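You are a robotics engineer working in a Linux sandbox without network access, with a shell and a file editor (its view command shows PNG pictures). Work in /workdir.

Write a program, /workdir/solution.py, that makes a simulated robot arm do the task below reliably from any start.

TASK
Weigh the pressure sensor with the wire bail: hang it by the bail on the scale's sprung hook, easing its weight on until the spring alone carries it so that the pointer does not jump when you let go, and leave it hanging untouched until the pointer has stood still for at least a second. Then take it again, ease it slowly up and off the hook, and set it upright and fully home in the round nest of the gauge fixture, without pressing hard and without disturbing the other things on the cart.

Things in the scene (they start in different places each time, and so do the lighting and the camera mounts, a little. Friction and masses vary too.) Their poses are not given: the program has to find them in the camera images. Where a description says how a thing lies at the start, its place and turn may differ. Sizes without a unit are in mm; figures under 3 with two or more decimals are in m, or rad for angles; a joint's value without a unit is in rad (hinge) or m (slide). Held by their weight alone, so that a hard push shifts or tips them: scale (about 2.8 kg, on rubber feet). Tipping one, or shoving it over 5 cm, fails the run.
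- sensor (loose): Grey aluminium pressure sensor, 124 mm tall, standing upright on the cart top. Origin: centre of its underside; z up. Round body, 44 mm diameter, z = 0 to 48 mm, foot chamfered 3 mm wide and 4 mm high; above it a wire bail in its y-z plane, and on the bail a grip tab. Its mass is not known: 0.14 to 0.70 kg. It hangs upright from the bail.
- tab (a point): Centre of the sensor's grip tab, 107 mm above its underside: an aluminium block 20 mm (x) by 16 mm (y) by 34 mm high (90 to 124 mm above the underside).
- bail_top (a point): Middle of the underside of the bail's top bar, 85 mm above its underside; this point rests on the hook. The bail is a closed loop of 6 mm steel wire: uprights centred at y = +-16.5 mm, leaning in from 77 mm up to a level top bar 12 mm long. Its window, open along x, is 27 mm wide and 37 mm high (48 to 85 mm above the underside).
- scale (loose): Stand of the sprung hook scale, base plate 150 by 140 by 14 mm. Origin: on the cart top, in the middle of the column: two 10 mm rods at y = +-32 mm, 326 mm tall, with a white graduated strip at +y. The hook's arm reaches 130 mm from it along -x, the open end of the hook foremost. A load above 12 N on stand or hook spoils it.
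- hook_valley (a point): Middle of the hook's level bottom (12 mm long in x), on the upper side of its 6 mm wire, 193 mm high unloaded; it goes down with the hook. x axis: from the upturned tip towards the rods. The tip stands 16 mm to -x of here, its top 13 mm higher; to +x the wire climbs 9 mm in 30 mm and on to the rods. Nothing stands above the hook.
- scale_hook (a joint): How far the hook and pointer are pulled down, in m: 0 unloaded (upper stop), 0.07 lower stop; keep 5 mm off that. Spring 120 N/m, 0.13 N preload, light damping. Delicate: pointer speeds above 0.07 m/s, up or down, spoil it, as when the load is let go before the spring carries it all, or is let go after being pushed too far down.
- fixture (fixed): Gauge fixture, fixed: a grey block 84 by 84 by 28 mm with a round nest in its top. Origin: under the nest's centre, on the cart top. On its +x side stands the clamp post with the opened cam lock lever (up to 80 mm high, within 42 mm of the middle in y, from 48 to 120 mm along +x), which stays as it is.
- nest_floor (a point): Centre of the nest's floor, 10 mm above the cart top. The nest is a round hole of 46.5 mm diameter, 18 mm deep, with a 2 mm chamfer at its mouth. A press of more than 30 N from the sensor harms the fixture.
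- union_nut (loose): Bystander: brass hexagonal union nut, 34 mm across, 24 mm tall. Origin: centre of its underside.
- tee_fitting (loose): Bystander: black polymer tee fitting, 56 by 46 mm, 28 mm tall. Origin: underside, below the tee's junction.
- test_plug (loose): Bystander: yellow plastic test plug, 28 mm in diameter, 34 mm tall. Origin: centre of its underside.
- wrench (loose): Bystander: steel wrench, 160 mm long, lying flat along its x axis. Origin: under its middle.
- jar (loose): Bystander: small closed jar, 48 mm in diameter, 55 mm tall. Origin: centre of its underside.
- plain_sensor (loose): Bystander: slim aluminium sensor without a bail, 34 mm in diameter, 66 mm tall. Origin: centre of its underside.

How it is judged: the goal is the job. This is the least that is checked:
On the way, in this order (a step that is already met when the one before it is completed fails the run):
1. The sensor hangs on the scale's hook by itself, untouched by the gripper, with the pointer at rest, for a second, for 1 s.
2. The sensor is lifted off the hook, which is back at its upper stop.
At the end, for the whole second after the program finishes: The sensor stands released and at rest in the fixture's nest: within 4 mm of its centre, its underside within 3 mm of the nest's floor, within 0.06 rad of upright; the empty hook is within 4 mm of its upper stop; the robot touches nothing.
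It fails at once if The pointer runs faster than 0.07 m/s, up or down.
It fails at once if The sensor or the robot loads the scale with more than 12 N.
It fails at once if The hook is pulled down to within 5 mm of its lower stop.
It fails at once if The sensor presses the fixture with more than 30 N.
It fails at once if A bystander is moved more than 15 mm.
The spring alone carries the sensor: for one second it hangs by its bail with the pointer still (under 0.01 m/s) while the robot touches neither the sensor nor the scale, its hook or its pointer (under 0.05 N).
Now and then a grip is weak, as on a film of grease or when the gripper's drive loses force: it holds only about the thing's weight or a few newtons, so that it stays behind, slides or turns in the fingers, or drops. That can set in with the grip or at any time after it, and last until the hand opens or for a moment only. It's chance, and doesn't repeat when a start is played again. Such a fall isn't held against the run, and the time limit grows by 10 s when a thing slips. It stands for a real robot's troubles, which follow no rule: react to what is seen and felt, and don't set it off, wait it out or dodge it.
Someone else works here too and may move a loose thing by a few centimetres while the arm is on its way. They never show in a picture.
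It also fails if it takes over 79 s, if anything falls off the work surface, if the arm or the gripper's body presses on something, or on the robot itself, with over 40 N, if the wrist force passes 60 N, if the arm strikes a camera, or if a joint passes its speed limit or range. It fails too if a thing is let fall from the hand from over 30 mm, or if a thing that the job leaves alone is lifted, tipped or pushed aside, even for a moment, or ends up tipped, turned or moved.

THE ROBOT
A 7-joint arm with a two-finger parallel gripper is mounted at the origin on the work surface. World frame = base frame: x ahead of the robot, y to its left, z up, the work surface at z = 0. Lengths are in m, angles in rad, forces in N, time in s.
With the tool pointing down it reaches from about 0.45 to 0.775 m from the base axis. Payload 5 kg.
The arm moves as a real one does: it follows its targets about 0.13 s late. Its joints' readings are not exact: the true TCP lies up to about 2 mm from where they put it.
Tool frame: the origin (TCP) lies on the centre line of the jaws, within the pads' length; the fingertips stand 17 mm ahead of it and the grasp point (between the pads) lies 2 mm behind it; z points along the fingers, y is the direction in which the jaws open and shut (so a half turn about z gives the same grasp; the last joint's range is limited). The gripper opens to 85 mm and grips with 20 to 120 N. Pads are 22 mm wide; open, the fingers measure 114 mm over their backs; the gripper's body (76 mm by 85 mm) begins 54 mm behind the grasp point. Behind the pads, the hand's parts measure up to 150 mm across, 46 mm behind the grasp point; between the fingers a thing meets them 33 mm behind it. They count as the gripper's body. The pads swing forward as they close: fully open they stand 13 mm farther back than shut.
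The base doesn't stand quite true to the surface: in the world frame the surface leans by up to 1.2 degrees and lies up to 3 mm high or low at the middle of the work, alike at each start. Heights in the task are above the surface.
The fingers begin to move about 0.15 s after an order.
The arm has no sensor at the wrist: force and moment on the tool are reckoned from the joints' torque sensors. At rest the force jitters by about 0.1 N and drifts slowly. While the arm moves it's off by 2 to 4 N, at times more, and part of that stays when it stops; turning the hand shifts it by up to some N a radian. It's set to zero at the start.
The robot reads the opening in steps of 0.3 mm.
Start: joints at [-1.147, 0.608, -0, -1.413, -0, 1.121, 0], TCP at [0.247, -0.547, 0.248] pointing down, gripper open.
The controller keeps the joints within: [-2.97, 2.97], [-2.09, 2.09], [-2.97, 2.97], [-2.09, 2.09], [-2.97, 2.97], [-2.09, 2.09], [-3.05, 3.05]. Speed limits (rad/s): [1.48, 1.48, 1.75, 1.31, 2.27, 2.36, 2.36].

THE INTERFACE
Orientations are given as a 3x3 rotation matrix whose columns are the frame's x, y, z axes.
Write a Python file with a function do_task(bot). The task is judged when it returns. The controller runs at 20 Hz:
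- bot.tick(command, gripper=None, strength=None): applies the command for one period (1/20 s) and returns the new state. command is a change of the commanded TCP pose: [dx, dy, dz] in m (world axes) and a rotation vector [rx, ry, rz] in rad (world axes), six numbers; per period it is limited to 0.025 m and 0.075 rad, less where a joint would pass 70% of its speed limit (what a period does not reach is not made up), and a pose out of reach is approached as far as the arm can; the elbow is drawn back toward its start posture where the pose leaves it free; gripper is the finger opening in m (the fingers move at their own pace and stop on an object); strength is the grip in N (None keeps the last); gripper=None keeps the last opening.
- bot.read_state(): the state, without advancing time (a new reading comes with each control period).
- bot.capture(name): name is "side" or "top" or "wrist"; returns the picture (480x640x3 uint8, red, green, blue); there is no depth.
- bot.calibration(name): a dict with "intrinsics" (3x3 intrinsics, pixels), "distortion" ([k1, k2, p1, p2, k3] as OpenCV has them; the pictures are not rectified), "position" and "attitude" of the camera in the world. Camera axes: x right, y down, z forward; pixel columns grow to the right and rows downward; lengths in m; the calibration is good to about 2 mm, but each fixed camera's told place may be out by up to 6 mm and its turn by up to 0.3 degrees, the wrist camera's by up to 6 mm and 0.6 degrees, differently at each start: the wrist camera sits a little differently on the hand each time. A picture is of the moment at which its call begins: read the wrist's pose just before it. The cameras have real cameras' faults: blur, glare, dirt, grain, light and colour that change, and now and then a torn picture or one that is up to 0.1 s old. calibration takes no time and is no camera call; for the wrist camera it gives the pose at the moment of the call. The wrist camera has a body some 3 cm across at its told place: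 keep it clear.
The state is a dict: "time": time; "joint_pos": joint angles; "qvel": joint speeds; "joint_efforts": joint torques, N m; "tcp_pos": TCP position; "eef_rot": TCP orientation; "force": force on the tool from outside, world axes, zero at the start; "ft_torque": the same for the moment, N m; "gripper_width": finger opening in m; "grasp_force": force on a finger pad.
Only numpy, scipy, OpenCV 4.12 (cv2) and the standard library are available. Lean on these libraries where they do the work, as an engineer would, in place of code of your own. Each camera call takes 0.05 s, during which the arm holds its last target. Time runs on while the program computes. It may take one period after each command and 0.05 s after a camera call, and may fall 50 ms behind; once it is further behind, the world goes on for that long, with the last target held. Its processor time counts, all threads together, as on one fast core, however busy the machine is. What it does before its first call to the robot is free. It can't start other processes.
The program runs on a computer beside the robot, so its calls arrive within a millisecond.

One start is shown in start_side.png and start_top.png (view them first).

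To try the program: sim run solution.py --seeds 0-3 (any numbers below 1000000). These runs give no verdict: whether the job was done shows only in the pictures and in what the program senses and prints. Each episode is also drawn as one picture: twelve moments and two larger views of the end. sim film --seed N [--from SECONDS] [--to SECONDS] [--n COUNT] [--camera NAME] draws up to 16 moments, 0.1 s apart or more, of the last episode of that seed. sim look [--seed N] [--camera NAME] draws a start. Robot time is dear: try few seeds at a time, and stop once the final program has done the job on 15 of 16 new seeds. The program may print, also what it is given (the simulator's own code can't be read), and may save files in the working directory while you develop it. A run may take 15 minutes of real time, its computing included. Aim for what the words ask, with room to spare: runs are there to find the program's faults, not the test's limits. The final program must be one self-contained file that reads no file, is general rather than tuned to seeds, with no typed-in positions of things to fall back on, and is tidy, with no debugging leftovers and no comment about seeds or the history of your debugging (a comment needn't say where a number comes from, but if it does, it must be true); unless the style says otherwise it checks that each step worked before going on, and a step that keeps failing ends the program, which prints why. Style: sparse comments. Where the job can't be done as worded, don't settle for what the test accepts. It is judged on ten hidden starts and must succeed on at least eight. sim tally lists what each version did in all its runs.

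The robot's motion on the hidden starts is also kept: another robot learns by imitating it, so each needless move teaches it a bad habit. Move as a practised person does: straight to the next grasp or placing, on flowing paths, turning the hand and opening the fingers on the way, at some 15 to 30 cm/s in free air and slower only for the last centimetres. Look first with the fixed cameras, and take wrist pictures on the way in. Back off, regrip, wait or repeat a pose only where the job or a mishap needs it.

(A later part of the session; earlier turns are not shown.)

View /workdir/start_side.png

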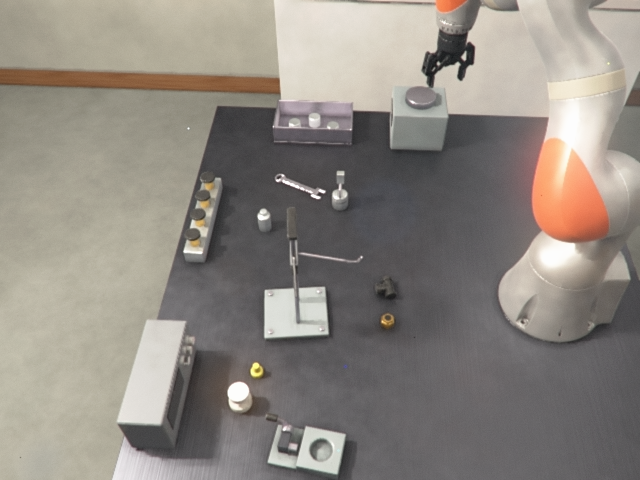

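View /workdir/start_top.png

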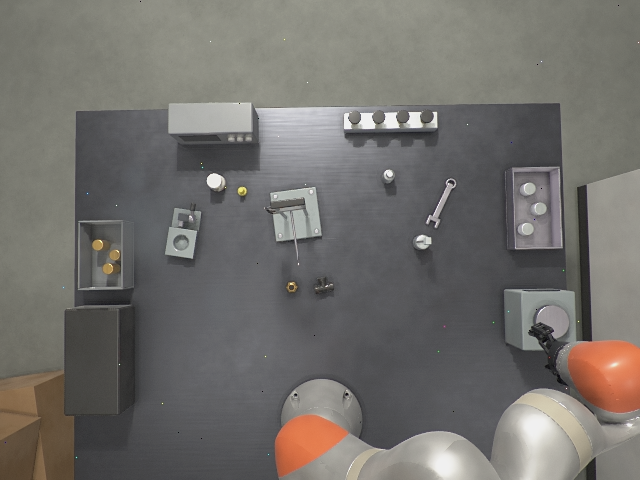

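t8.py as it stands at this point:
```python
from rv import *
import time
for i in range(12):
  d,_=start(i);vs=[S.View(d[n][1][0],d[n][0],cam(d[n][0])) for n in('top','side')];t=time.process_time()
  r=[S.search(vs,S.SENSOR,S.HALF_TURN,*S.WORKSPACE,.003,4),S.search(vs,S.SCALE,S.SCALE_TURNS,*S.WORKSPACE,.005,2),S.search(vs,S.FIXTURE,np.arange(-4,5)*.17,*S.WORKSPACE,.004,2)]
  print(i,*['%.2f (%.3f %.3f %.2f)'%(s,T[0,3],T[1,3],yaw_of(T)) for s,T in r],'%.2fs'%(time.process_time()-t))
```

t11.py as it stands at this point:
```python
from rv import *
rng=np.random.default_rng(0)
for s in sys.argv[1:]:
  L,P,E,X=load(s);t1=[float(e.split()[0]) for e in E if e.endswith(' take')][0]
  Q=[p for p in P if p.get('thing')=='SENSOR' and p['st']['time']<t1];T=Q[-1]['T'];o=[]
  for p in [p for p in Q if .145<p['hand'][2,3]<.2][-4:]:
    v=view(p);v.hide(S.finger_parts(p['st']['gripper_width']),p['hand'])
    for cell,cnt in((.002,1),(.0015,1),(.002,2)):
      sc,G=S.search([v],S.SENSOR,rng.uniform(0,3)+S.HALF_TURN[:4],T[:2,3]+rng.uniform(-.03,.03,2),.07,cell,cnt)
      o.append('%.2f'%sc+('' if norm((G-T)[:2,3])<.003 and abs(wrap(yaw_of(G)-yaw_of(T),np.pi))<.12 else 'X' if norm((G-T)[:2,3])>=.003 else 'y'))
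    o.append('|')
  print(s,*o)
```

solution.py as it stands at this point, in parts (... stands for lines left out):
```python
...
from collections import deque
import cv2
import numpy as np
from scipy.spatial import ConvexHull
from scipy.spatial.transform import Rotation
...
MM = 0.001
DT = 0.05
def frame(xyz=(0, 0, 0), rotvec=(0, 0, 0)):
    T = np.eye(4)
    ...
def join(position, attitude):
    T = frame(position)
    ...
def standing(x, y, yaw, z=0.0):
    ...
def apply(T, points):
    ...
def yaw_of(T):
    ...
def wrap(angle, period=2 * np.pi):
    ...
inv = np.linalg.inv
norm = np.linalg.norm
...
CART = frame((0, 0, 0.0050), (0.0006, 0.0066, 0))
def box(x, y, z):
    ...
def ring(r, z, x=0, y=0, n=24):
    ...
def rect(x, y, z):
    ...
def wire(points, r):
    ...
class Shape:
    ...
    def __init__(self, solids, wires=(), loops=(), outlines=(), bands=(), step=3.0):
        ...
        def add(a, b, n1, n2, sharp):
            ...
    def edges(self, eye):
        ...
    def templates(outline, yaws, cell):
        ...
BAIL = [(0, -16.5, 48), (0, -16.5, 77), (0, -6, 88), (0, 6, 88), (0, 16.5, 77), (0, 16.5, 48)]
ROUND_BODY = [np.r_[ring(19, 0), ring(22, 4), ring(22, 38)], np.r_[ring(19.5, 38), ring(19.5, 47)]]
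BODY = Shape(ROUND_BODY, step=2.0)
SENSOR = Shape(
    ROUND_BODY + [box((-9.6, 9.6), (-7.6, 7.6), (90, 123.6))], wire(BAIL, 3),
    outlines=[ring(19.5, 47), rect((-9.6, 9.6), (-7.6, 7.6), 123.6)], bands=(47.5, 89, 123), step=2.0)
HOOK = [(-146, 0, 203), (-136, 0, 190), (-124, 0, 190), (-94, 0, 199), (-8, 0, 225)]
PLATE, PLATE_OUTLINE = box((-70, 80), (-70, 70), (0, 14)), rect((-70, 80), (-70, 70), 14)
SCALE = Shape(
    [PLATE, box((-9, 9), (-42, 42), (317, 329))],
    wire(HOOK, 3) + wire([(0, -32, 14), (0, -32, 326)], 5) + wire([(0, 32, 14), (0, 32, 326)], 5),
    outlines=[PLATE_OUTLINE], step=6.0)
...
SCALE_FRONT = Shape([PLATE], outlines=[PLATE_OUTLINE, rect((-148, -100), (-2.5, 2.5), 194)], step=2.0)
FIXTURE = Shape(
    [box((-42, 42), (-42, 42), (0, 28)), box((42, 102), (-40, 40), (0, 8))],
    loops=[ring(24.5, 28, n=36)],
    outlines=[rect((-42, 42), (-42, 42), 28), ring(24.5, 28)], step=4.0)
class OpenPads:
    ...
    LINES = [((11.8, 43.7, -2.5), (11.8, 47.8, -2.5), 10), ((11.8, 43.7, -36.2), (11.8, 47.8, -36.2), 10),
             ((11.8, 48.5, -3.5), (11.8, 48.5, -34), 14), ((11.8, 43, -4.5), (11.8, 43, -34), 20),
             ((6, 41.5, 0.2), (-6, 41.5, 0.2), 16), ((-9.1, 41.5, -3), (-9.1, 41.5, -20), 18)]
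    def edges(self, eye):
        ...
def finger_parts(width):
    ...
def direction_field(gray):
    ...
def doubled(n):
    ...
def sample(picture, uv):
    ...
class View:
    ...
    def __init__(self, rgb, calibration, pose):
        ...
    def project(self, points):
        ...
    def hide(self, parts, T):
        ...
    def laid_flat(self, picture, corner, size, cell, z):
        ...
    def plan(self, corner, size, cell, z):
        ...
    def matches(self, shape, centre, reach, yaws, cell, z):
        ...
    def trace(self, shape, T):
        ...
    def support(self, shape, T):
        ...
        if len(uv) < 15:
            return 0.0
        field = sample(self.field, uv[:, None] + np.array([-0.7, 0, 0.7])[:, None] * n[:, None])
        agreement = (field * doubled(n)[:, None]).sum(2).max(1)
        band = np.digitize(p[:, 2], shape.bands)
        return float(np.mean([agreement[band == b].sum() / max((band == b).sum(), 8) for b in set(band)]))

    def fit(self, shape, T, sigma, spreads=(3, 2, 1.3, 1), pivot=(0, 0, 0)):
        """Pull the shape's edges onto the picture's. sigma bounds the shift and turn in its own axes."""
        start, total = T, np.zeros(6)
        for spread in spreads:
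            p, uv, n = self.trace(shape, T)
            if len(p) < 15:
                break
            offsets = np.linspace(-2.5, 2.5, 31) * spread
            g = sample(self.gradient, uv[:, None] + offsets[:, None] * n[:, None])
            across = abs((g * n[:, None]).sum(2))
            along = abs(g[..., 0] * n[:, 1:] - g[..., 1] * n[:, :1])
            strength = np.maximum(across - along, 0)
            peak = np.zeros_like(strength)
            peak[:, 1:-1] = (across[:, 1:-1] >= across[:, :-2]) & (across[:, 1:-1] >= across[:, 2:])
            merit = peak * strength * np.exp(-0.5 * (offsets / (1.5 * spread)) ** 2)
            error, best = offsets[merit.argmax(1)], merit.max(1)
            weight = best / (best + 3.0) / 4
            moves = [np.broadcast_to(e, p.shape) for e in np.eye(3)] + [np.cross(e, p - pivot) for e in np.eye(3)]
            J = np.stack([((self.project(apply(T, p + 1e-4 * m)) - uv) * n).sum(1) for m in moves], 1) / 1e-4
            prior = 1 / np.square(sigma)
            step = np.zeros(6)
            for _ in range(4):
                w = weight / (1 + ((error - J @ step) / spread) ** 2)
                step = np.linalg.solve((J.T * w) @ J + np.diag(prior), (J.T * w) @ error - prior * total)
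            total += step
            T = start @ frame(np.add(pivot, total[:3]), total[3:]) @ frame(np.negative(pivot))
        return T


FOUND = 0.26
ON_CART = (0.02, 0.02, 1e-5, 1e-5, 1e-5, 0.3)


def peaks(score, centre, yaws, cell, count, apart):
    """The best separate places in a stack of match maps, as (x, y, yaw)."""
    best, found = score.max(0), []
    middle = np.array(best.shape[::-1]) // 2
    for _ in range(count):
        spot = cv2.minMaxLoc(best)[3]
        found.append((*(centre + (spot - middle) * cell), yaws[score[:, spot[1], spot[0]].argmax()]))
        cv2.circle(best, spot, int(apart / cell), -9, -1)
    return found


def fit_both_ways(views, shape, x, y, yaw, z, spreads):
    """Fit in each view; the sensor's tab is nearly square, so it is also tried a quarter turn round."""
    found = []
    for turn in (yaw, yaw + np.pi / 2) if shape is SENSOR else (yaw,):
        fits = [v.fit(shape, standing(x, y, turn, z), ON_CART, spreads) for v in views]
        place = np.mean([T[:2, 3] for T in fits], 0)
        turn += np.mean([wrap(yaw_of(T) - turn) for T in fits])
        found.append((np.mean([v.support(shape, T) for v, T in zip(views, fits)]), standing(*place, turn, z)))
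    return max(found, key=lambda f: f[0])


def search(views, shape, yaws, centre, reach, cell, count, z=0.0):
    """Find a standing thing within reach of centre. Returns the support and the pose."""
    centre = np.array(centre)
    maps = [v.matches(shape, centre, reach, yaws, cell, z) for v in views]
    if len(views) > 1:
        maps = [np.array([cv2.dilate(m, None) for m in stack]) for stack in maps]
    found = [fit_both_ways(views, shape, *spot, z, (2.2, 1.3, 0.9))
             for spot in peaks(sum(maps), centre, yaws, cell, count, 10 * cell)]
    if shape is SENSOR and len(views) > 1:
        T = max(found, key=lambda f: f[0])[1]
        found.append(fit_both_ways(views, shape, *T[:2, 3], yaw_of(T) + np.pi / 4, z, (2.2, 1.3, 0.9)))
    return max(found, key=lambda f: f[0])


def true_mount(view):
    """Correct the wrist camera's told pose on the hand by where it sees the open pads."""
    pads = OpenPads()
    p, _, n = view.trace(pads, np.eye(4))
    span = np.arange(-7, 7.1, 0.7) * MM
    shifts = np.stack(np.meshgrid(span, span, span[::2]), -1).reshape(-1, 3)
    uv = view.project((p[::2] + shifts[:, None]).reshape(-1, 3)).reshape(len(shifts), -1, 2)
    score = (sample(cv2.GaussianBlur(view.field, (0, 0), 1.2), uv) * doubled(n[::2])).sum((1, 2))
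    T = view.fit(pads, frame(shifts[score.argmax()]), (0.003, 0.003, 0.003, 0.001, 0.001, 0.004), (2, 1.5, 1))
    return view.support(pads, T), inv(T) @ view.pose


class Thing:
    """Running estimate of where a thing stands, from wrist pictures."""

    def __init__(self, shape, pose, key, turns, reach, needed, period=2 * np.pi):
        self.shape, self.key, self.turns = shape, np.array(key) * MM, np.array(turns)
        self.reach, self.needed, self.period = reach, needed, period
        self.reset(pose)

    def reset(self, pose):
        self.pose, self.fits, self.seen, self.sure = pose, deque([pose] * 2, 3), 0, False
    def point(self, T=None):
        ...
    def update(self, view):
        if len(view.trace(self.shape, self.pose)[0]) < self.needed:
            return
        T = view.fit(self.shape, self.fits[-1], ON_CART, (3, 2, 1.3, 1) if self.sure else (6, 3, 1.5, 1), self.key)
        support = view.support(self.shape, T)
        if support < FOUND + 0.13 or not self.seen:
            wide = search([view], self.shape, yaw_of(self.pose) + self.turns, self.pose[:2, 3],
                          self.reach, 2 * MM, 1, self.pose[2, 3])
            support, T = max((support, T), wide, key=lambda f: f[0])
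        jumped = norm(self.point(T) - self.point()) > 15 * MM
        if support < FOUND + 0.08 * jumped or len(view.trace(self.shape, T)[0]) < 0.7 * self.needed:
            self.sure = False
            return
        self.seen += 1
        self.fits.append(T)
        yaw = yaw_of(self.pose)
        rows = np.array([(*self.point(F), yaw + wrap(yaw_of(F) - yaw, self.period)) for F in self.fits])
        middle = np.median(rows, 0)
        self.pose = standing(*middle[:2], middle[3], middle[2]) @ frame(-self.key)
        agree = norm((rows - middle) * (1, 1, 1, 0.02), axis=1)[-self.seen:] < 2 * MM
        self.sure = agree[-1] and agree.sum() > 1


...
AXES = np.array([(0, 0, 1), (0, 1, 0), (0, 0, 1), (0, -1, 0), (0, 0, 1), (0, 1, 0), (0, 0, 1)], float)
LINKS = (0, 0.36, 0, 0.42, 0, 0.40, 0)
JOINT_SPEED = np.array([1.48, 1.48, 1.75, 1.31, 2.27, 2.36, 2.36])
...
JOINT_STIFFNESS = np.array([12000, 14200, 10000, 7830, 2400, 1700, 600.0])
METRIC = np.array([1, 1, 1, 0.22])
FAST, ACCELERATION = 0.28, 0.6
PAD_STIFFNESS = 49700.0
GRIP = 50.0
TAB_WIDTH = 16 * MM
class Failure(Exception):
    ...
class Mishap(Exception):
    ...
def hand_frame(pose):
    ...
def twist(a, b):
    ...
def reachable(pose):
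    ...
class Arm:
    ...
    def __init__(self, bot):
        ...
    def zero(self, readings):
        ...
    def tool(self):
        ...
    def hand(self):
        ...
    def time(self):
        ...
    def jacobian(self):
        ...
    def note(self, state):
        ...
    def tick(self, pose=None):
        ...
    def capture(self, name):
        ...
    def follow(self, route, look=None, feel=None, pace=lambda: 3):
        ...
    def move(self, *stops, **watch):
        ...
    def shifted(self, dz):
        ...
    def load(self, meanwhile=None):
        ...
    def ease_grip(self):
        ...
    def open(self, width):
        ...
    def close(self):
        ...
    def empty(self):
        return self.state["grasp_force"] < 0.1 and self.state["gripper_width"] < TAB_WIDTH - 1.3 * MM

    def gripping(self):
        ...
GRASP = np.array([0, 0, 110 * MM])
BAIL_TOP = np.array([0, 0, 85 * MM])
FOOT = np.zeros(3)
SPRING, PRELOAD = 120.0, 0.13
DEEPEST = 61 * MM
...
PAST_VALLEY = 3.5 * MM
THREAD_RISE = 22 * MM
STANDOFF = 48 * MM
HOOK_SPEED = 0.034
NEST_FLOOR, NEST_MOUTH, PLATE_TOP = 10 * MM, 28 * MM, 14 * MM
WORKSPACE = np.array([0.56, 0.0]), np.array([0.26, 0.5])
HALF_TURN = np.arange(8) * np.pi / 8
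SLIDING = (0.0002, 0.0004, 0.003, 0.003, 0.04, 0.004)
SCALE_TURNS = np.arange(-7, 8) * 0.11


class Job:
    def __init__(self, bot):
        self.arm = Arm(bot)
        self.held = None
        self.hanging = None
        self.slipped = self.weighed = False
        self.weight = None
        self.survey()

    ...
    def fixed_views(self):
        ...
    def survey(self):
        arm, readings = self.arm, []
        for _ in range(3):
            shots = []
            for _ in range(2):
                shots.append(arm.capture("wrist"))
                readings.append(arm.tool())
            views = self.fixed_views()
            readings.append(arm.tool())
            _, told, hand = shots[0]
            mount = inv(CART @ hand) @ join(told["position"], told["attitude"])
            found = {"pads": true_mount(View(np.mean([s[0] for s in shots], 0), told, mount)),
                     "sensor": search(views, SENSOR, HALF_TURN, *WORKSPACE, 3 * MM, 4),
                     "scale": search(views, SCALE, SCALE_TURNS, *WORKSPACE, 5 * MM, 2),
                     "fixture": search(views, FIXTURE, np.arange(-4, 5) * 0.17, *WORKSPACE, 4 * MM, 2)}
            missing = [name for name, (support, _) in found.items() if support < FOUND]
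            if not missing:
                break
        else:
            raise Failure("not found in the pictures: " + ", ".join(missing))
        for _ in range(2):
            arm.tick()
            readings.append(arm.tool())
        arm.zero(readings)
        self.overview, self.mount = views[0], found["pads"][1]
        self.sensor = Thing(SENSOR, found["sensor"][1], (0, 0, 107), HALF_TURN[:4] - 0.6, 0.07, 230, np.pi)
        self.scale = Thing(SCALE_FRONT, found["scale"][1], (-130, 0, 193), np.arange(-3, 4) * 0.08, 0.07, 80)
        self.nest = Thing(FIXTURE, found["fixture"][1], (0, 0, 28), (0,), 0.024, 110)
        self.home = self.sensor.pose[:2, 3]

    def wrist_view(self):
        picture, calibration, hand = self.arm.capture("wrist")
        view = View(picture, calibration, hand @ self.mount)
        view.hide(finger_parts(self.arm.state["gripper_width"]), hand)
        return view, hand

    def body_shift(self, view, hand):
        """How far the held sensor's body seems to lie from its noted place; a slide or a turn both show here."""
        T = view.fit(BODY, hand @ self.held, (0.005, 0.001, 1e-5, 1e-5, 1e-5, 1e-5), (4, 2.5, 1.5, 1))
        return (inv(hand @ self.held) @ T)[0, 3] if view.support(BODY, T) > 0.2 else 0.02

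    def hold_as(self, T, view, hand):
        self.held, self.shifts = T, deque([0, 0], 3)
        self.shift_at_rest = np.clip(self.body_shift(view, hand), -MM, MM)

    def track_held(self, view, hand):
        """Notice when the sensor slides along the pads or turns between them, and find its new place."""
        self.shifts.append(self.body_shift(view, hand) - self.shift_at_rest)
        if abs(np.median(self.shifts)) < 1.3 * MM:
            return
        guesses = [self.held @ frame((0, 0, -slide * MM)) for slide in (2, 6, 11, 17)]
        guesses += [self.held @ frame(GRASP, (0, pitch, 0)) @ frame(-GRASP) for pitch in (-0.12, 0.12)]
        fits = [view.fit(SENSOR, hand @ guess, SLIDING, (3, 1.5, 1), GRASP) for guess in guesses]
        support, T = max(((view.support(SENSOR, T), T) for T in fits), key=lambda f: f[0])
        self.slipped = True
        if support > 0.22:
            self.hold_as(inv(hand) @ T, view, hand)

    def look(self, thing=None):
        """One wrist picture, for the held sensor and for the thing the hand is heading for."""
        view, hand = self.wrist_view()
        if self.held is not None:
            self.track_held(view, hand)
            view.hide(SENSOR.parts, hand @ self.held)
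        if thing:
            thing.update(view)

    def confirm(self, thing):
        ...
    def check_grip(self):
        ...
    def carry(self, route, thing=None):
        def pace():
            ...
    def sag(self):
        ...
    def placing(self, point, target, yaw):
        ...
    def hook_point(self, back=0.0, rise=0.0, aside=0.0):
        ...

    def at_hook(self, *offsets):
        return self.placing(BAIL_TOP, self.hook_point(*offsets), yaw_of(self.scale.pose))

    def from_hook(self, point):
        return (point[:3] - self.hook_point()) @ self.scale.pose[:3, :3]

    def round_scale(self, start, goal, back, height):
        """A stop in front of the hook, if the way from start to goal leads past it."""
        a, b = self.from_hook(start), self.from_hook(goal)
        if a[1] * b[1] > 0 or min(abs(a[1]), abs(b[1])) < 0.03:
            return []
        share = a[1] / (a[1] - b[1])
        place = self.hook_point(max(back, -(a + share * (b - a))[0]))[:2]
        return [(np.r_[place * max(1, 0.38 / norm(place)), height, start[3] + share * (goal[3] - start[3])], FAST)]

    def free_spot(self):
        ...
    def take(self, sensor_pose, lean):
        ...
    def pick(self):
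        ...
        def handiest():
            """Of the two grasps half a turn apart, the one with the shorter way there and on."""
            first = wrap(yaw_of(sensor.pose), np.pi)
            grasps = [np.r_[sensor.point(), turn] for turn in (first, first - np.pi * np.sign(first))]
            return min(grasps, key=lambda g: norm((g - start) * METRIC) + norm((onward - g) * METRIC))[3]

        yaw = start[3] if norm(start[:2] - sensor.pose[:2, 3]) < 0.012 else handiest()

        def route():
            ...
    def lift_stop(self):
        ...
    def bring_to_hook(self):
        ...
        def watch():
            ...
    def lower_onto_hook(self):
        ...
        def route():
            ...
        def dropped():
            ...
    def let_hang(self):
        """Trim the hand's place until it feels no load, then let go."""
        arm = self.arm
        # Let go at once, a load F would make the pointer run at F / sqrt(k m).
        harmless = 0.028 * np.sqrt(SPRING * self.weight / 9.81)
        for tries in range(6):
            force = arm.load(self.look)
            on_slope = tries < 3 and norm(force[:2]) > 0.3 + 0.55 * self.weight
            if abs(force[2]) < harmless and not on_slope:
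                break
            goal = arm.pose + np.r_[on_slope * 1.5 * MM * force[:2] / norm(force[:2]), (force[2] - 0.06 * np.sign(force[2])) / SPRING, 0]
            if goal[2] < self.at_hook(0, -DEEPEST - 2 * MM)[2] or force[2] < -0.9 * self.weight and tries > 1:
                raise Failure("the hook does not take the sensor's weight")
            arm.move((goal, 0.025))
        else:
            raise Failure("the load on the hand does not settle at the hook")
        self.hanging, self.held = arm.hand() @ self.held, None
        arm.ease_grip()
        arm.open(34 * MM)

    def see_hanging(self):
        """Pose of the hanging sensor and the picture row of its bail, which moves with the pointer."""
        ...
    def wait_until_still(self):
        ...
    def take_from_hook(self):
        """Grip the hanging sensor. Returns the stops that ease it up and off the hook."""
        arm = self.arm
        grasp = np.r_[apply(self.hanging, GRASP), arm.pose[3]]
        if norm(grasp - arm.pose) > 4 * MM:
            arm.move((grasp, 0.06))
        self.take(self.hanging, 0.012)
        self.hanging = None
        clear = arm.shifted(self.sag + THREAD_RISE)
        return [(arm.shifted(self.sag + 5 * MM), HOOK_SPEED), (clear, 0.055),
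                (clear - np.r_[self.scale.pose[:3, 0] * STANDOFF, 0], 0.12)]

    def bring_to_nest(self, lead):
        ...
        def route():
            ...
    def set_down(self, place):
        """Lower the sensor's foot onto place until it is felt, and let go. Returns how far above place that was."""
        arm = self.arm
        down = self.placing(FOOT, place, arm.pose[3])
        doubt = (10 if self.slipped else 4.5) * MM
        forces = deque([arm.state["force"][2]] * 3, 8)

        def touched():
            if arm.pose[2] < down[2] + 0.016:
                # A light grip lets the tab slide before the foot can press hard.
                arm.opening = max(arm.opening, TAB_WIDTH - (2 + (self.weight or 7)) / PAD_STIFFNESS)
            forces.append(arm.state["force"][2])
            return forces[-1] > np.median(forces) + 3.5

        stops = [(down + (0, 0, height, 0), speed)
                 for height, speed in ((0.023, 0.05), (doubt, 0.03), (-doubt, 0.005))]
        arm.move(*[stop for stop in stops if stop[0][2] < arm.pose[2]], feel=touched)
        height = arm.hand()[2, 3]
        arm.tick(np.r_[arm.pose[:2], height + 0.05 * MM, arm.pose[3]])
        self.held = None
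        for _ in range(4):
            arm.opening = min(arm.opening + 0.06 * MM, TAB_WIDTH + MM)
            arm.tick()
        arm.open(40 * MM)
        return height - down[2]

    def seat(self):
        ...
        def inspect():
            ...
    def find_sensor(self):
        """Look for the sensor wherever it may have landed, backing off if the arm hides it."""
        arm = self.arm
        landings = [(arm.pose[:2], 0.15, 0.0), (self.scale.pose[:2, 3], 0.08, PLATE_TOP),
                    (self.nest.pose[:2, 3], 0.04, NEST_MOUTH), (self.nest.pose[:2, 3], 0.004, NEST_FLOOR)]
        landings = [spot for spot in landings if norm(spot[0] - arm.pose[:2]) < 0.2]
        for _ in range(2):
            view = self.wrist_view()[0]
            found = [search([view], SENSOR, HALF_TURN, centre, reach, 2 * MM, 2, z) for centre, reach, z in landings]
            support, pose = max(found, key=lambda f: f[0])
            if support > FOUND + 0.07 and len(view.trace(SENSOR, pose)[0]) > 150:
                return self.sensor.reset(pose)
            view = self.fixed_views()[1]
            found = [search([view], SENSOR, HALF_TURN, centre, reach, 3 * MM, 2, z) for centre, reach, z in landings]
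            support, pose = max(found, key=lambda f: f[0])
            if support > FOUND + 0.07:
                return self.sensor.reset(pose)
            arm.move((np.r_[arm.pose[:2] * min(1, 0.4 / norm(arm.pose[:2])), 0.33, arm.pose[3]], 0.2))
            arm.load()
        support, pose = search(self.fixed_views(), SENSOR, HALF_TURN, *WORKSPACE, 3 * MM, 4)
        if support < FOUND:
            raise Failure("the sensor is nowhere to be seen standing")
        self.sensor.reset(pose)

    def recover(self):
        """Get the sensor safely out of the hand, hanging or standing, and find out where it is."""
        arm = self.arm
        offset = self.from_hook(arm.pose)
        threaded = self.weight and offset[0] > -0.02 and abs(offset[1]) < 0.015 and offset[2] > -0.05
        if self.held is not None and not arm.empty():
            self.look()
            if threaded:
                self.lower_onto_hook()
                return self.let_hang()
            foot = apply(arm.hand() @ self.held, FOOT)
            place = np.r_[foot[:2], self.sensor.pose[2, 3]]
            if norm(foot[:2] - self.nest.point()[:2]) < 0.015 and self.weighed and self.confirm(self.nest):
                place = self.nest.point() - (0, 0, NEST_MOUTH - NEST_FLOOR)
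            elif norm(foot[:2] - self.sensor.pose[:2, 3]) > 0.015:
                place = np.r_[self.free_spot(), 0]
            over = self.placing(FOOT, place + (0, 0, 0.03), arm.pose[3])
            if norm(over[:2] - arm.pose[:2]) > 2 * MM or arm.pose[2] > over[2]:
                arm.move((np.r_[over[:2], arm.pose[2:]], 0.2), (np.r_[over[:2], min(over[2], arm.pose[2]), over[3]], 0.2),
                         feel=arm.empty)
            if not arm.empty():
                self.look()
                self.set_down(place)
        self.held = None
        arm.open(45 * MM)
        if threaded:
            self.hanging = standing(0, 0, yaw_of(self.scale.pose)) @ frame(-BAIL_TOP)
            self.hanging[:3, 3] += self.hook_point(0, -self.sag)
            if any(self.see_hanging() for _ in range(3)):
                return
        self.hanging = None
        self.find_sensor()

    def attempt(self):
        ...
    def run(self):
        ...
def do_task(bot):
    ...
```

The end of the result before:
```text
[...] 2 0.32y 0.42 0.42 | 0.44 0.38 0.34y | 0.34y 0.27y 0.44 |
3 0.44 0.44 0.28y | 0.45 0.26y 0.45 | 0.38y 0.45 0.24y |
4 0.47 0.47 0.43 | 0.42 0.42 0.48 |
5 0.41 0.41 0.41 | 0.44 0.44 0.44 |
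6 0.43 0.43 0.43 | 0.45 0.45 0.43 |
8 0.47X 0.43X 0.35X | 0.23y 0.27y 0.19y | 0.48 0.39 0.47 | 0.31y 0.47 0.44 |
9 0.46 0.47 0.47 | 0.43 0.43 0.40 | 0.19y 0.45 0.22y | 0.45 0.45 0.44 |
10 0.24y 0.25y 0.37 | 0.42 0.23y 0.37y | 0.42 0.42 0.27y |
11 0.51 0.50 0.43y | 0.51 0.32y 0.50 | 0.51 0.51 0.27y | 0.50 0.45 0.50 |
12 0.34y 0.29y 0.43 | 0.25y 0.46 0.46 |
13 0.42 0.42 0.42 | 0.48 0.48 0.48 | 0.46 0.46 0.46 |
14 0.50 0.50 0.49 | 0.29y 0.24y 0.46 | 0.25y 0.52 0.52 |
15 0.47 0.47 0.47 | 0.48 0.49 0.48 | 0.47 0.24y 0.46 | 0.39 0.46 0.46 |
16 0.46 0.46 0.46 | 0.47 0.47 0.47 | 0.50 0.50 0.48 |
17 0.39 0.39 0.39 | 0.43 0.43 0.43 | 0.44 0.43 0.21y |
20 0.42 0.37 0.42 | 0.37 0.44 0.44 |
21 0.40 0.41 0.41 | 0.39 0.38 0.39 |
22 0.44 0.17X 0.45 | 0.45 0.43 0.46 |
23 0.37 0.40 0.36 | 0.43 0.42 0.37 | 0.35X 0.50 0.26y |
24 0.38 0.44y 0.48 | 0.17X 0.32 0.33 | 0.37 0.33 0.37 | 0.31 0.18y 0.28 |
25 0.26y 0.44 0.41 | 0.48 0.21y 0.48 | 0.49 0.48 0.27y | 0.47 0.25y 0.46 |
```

```bash
cd /workdir; python3 - <<'E'
s=open('part1.py').read()
a=s.index("def fit_both_ways");b=s.index("def true_mount")
s=s[:a]+'''def search(views, shape, yaws, centre, reach, cell, count, z=0.0):
    """Find a standing thing within reach of centre. Returns the support and the pose."""
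    def fitted(x, y, yaw):
        spreads = (4, 2, 1) if len(views) == 1 else (2.2, 1.3, 0.9)
        fits = [v.fit(shape, standing(x, y, yaw, z), ON_CART, spreads) for v in views]
        place = np.mean([T[:2, 3] for T in fits], 0)
        yaw += np.mean([wrap(yaw_of(T) - yaw) for T in fits])
        return np.mean([v.support(shape, T) for v, T in zip(views, fits)]), standing(*place, yaw, z)

    centre = np.array(centre)
    maps = [v.matches(shape, centre, reach, yaws, cell, z) for v in views]
    if len(views) > 1:
        maps = [np.array([cv2.dilate(m, None) for m in stack]) for stack in maps]
    # The sensor's tab is small and nearly square, so its outline says little about the yaw.
    turns = np.array([0, 2, 1, 3]) * np.pi / 4 if shape is SENSOR else [0]
    found = []
    for x, y, yaw in peaks(sum(maps), centre, yaws, cell, count, 10 * cell):
        for k, turn in enumerate(turns):
            found.append(fitted(x, y, yaw + turn))
            if k % 2 and len(views) == 1 and best(found)[0] > CLEAR:
                break
        if best(found)[0] > CLEAR:
            break
    return best(found)


def best(found):
    return max(found, key=lambda f: f[0])


'''+s[b:]
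s=s.replace("FOUND = 0.26\n","FOUND, CLEAR = 0.26, 0.38\n")
s=s.replace('''    def fit(self, shape''','''    def scan(self, shape, T, moves):
        """Rough support for each of many small moves of the shape in its own frame."""
        p, _, n = self.trace(shape, T)
        moved = np.einsum("kij,nj->kni", moves[:, :3, :3], p) + moves[:, None, :3, 3]
        uv = self.project(apply(T, moved.reshape(-1, 3))).reshape(len(moves), -1, 2)
        agreement = (sample(cv2.GaussianBlur(self.field, (0, 0), 1.4), uv) * doubled(n)).sum(2)
        band = np.digitize(p[:, 2], shape.bands)
        return agreement @ (1 / np.bincount(band)[band]) / len(set(band))

    def fit(self, shape''')
a=s.index("    p, _, n = view.trace(pads");b=s.index("    return view.support(pads")
s=s[:a]+'''    span = np.arange(-7, 7.1, 0.7) * MM
    shifts = np.tile(np.eye(4), (len(span) ** 2 * len(span[::2]), 1, 1))
    shifts[:, :3, 3] = np.stack(np.meshgrid(span, span, span[::2]), -1).reshape(-1, 3)
    T = shifts[view.scan(pads, np.eye(4), shifts).argmax()]
    T = view.fit(pads, T, (0.003, 0.003, 0.003, 0.001, 0.001, 0.004), (2, 1.5, 1))
'''+s[b:]
s=s.replace("    best, found = score.max(0), []\n    middle = np.array(best.shape[::-1]) // 2","    top, found = score.max(0), []\n    middle = np.array(top.shape[::-1]) // 2").replace("cv2.minMaxLoc(best)","cv2.minMaxLoc(top)").replace("cv2.circle(best,","cv2.circle(top,")
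s=s.replace("error, best = offsets[merit.argmax(1)], merit.max(1)\n            weight = best / (best + 3.0) / 4","error, contrast = offsets[merit.argmax(1)], merit.max(1)\n            weight = contrast / (contrast + 3.0) / 4")
open('part1.py','w').write(s)

s=open('part2.py').read()
s=s.replace("support < FOUND + 0.13 or not self.seen","support < (FOUND + 0.04 if self.sure else CLEAR) or not self.seen").replace("2 * MM, 1, self.pose[2, 3])","2 * MM, 2, self.pose[2, 3])")
s=s.replace("max((support, T), wide, key=lambda f: f[0])","best([(support, T), wide])").replace("max(found, key=lambda f: f[0])","best(found)").replace("0.08 * jumped","0.05 * jumped")
s=s.replace("0.08, 0.07, 80)","0.08, 0.07, 125)")
a=s.index("    def body_shift");b=s.index("    def look(self")
s=s[:a]+'''    def body_shift(self, view, hand):
        """How far the held sensor's body seems to lie from its noted place, as when it has turned."""
        T = view.fit(BODY, hand @ self.held, (0.005, 0.001, 1e-5, 1e-5, 1e-5, 1e-5), (4, 2.5, 1.5, 1))
        return (inv(hand @ self.held) @ T)[0, 3] if view.support(BODY, T) > 0.2 else 0.02

    def hold_as(self, T, view, hand):
        self.held, self.alarms = T, 0
        self.shift_at_rest = np.clip(self.body_shift(view, hand), -MM, MM)

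    def track_held(self, view, hand):
        """Notice when the sensor slides along the pads or turns between them, and find its new place."""
        scores = view.scan(SENSOR, hand @ self.held, SLIPS[0])
        gain = scores.max() - scores[abs(SLIDES) < 3.5 * MM].max()
        turned = abs(self.body_shift(view, hand) - self.shift_at_rest) > 1.4 * MM
        self.alarms = self.alarms + 1 if turned or gain > 0.04 else 0
        if self.alarms < 2 and gain < 0.1:
            return
        self.slipped = True
        moves = SLIPS.reshape(-1, 4, 4)
        guess = hand @ self.held @ moves[view.scan(SENSOR, hand @ self.held, moves).argmax()]
        T = view.fit(SENSOR, guess, (0.0002, 0.0004, 0.001, 0.003, 0.02, 0.004), (2, 1.3, 1), GRASP)
        if view.support(SENSOR, T) > 0.22:
            self.hold_as(inv(hand) @ T, view, hand)

'''+s[b:]
s=s.replace("SLIDING = (0.0002, 0.0004, 0.003, 0.003, 0.04, 0.004)\n",'''SLIDES = np.arange(-9, 31) * MM
SLIPS = np.array([[frame(GRASP, (0, pitch, 0)) @ frame(-GRASP - (0, 0, slide)) for slide in SLIDES]
                  for pitch in (0, -0.04, 0.04, -0.08, 0.08, -0.14, 0.14, -0.2, 0.2)])
''')
s=s.replace('''return self.state["grasp_force"] < 0.1 and self.state["gripper_width"] < TAB_WIDTH - 1.3 * MM''','''return self.state["grasp_force"] < 0.25''')
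s=s.replace('''            if goal[2] < self.at_hook(0, -DEEPEST - 2 * MM)[2] or''','''            if goal[2] < self.at_hook(0, -DEEPEST - 2 * MM)[2] or''')
s=s.replace('''        self.hanging, self.held = arm.hand() @ self.held, None
''','''        self.hanging, self.held = arm.hand() @ self.held, None
        height = self.hook_point(0, -self.sag)[2] - BAIL_TOP[2]
        if abs(height - self.hanging[2, 3]) > 3 * MM:
            # The spring tells the true height, so the tab has slid in the fingers.
            self.hanging[2, 3] = height
''')
s=s.replace("if norm(grasp - arm.pose) > 4 * MM:","if norm(grasp - arm.pose) > 5 * MM:")
s=s.replace("(10 if self.slipped else 4.5)","(10 if self.slipped else 5)").replace("(-doubt, 0.005)","(-doubt, 0.006)")
s=s.replace('''            return min(grasps, key=lambda g: norm((g - start) * METRIC) + norm((onward - g) * METRIC))[3]
''','''            return min(grasps, key=lambda g: norm((g - start) * METRIC) + norm((onward - g) * METRIC)
                       + (self.scale_gap((hand_frame(g) @ self.mount)[:3, 3]) < 0.04))[3]

        if self.scale_gap(sensor.point()) < 0.06:
            raise Failure("the sensor stands too close under the scale's hook for the hand to reach it")''')
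s=s.replace('''    def round_scale(self''','''    def scale_gap(self, point):
        """Level distance from the hook's arm and the column."""
        x, y, _ = apply(inv(self.scale.pose), point)
        return min(np.hypot(x - np.clip(x, -0.149, 0), y), np.hypot(x, max(abs(y) - 0.06, 0)))

    def round_scale(self''')
a=s.index("        landings = [(arm.pose");b=s.index("    def recover")
s=s[:a]+'''        landings = [(arm.pose[:2], 0.14, 0.0), (self.scale.pose[:2, 3], 0.08, PLATE_TOP),
                    (self.nest.pose[:2, 3], 0.04, NEST_MOUTH), (self.nest.pose[:2, 3], 0.004, NEST_FLOOR)]
        landings = [spot for spot in landings if norm(spot[0] - arm.pose[:2]) < spot[1] + 0.1]
        for tries in range(2):
            view = self.wrist_view()[0]
            support, pose = best([search([view], SENSOR, HALF_TURN, c, reach, 2 * MM, 2, z) for c, reach, z in landings])
            if support > FOUND + 0.05 and len(view.trace(SENSOR, pose)[0]) > 150:
                return self.sensor.reset(pose)
            if not tries:
                arm.move((np.r_[arm.pose[:2], 0.33, arm.pose[3]], 0.2))
                arm.load()
        arm.move((np.r_[arm.pose[:2] * 0.33 / norm(arm.pose[:2]), 0.4, arm.pose[3]], 0.2))
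        support, pose = search(self.fixed_views(), SENSOR, HALF_TURN, *WORKSPACE, 3 * MM, 4)
        if support < FOUND + 0.05:
            raise Failure("the sensor is not seen standing anywhere; it may have toppled")
        self.sensor.reset(pose)

'''+s[b:]
a=s.index("            foot = apply(arm.hand() @ self.held, FOOT)");b=s.index("        self.held = None\n        arm.open(45")
s=s[:a]+"            self.put_aside()\n"+s[b:]
s=s.replace('''    def recover(self):''','''    def put_aside(self):
        """Stand the slipping sensor in the nearest safe place."""
        arm = self.arm
        foot = apply(arm.hand() @ self.held, FOOT)
        place = np.r_[foot[:2], self.sensor.pose[2, 3]]
        if norm(foot[:2] - self.nest.point()[:2]) < 0.03 and self.weighed and self.confirm(self.nest):
            place = self.nest.point() - (0, 0, NEST_MOUTH - NEST_FLOOR)
        elif norm(foot[:2] - self.sensor.pose[:2, 3]) > 0.015:
            place = np.r_[self.free_spot(), 0]
        over = self.placing(FOOT, place + (0, 0, 0.03), arm.pose[3])
        over[2] = min(over[2], arm.pose[2])
        arm.move((np.r_[over[:2], arm.pose[2:]], 0.2), (over, 0.2), look=self.look, feel=arm.empty)
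        if not arm.empty() and apply(arm.hand() @ self.held, FOOT)[2] > place[2] + 2 * MM:
            self.set_down(place)

    def recover(self):''')
s=s.replace("            return forces[-1] > np.median(forces) + 3.5","            return forces[-1] > np.median(forces) + 3.5 or arm.empty()")
s=s.replace('''            self.look()
            if threaded:''','''            self.look()
            if threaded:''')
s=s.replace("HALF_TURN[:4] - 0.6","HALF_TURN")
open('part2.py','w').write(s)
E
cat part1.py part2.py > solution.py; export OMP_NUM_THREADS=1; sed -i 's/in((.002,1),(.0015,1),(.002,2))/in((.002,2),(.002,2),(.002,2))/; s/S.HALF_TURN\[:4\]/S.HALF_TURN/' t11.py;  A="0 1 2 3 4 5 6 8 9 10 11 12 13 14 15 16 17 20 21 22 23 24 25"; python3 t11.py $A & python3 t8.py > o.txt; wait; cat o.txt
```

```text
0 0.42 0.42 0.41 | 0.47 0.47 0.48 | 0.46 0.47 0.46 |
1 0.35 0.35 0.35 | 0.39 0.39 0.39 | 0.42 0.42 0.41 |
2 0.42 0.42 0.42 | 0.46 0.46 0.46 | 0.45 0.45 0.45 |
3 0.44 0.44 0.44 | 0.45 0.45 0.45 | 0.46 0.46 0.46 |
4 0.47 0.47 0.47 | 0.47 0.48 0.48 |
5 0.41 0.41 0.41 | 0.44 0.44 0.44 |
6 0.43 0.43 0.43 | 0.44 0.46 0.46 |
8 0.46X 0.46X 0.46X | 0.47 0.48 0.49 | 0.47 0.48 0.48 | 0.47 0.47 0.47 |
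9 0.47 0.47 0.47 | 0.42 0.43 0.43 | 0.45 0.45 0.45 | 0.45 0.45 0.45 |
10 0.37 0.37 0.37 | 0.44 0.44 0.44 | 0.42 0.42 0.43 |
11 0.50 0.42y 0.42y | 0.50 0.50 0.50 | 0.50 0.51 0.50 | 0.50 0.50 0.50 |
12 0.45 0.45 0.45 | 0.47 0.47 0.47 |
13 0.42 0.42 0.42 | 0.47 0.48 0.48 | 0.46 0.46 0.46 |
14 0.49 0.49 0.49 | 0.52 0.52 0.52 | 0.52 0.52 0.52 |
15 0.46 0.47 0.47 | 0.49 0.48 0.48 | 0.47 0.47 0.47 | 0.46 0.47 0.46 |
16 0.46 0.45 0.46 | 0.48 0.48 0.48 | 0.50 0.50 0.49 |
17 0.39 0.39 0.39 | 0.43 0.42 0.43 | 0.43 0.43 0.38 |
20 0.42 0.42 0.42 | 0.44 0.44 0.44 |
21 0.40 0.40 0.41 | 0.38 0.38 0.38 |
22 0.39 0.39 0.43 | 0.45 0.46 0.46 |
23 0.40 0.40 0.41 | 0.48 0.48 0.48 | 0.50 0.50 0.50 |
24 0.31y 0.48 0.48 | 0.26y 0.35 0.35 | 0.38 0.38 0.38 | 0.31 0.31 0.31 |
25 0.43 0.43 0.44 | 0.44 0.48 0.48 | 0.48 0.48 0.48 | 0.47 0.47 0.47 |
0 0.43 (0.449 -0.110 -1.64) 0.54 (0.687 0.041 -0.39) 0.59 (0.395 0.281 -0.34) 0.34s
1 0.45 (0.413 -0.223 3.12) 0.60 (0.612 0.136 0.16) 0.59 (0.449 0.311 0.03) 0.35s
2 0.45 (0.500 -0.274 2.84) 0.57 (0.704 0.039 -0.23) 0.63 (0.419 0.188 -0.25) 0.35s
3 0.43 (0.571 -0.322 1.14) 0.54 (0.639 -0.055 -0.25) 0.64 (0.521 0.149 0.01) 0.35s
4 0.43 (0.471 -0.326 -2.16) 0.55 (0.681 -0.024 0.08) 0.61 (0.589 0.335 -0.02) 0.35s
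5 0.42 (0.382 0.316 2.86) 0.59 (0.676 0.156 -0.04) 0.63 (0.426 -0.260 -0.18) 0.37s
6 0.50 (0.456 0.337 2.78) 0.53 (0.680 -0.040 -0.07) 0.60 (0.368 -0.249 0.24) 0.35s
7 0.40 (0.536 -0.199 1.08) 0.59 (0.708 0.068 0.14) 0.62 (0.418 0.320 -0.15) 0.35s
8 0.44 (0.475 0.237 -2.06) 0.55 (0.665 0.066 0.24) 0.58 (0.381 -0.277 -0.18) 0.35s
9 0.34 (0.396 0.410 2.14) 0.57 (0.673 -0.096 0.13) 0.60 (0.450 -0.307 -0.29) 0.52s
10 0.38 (0.451 -0.213 -2.24) 0.55 (0.648 0.044 0.28) 0.57 (0.440 0.254 -0.12) 0.34s
11 0.43 (0.531 0.348 1.58) 0.50 (0.550 -0.077 -0.03) 0.52 (0.469 -0.287 -0.01) 0.34s
```

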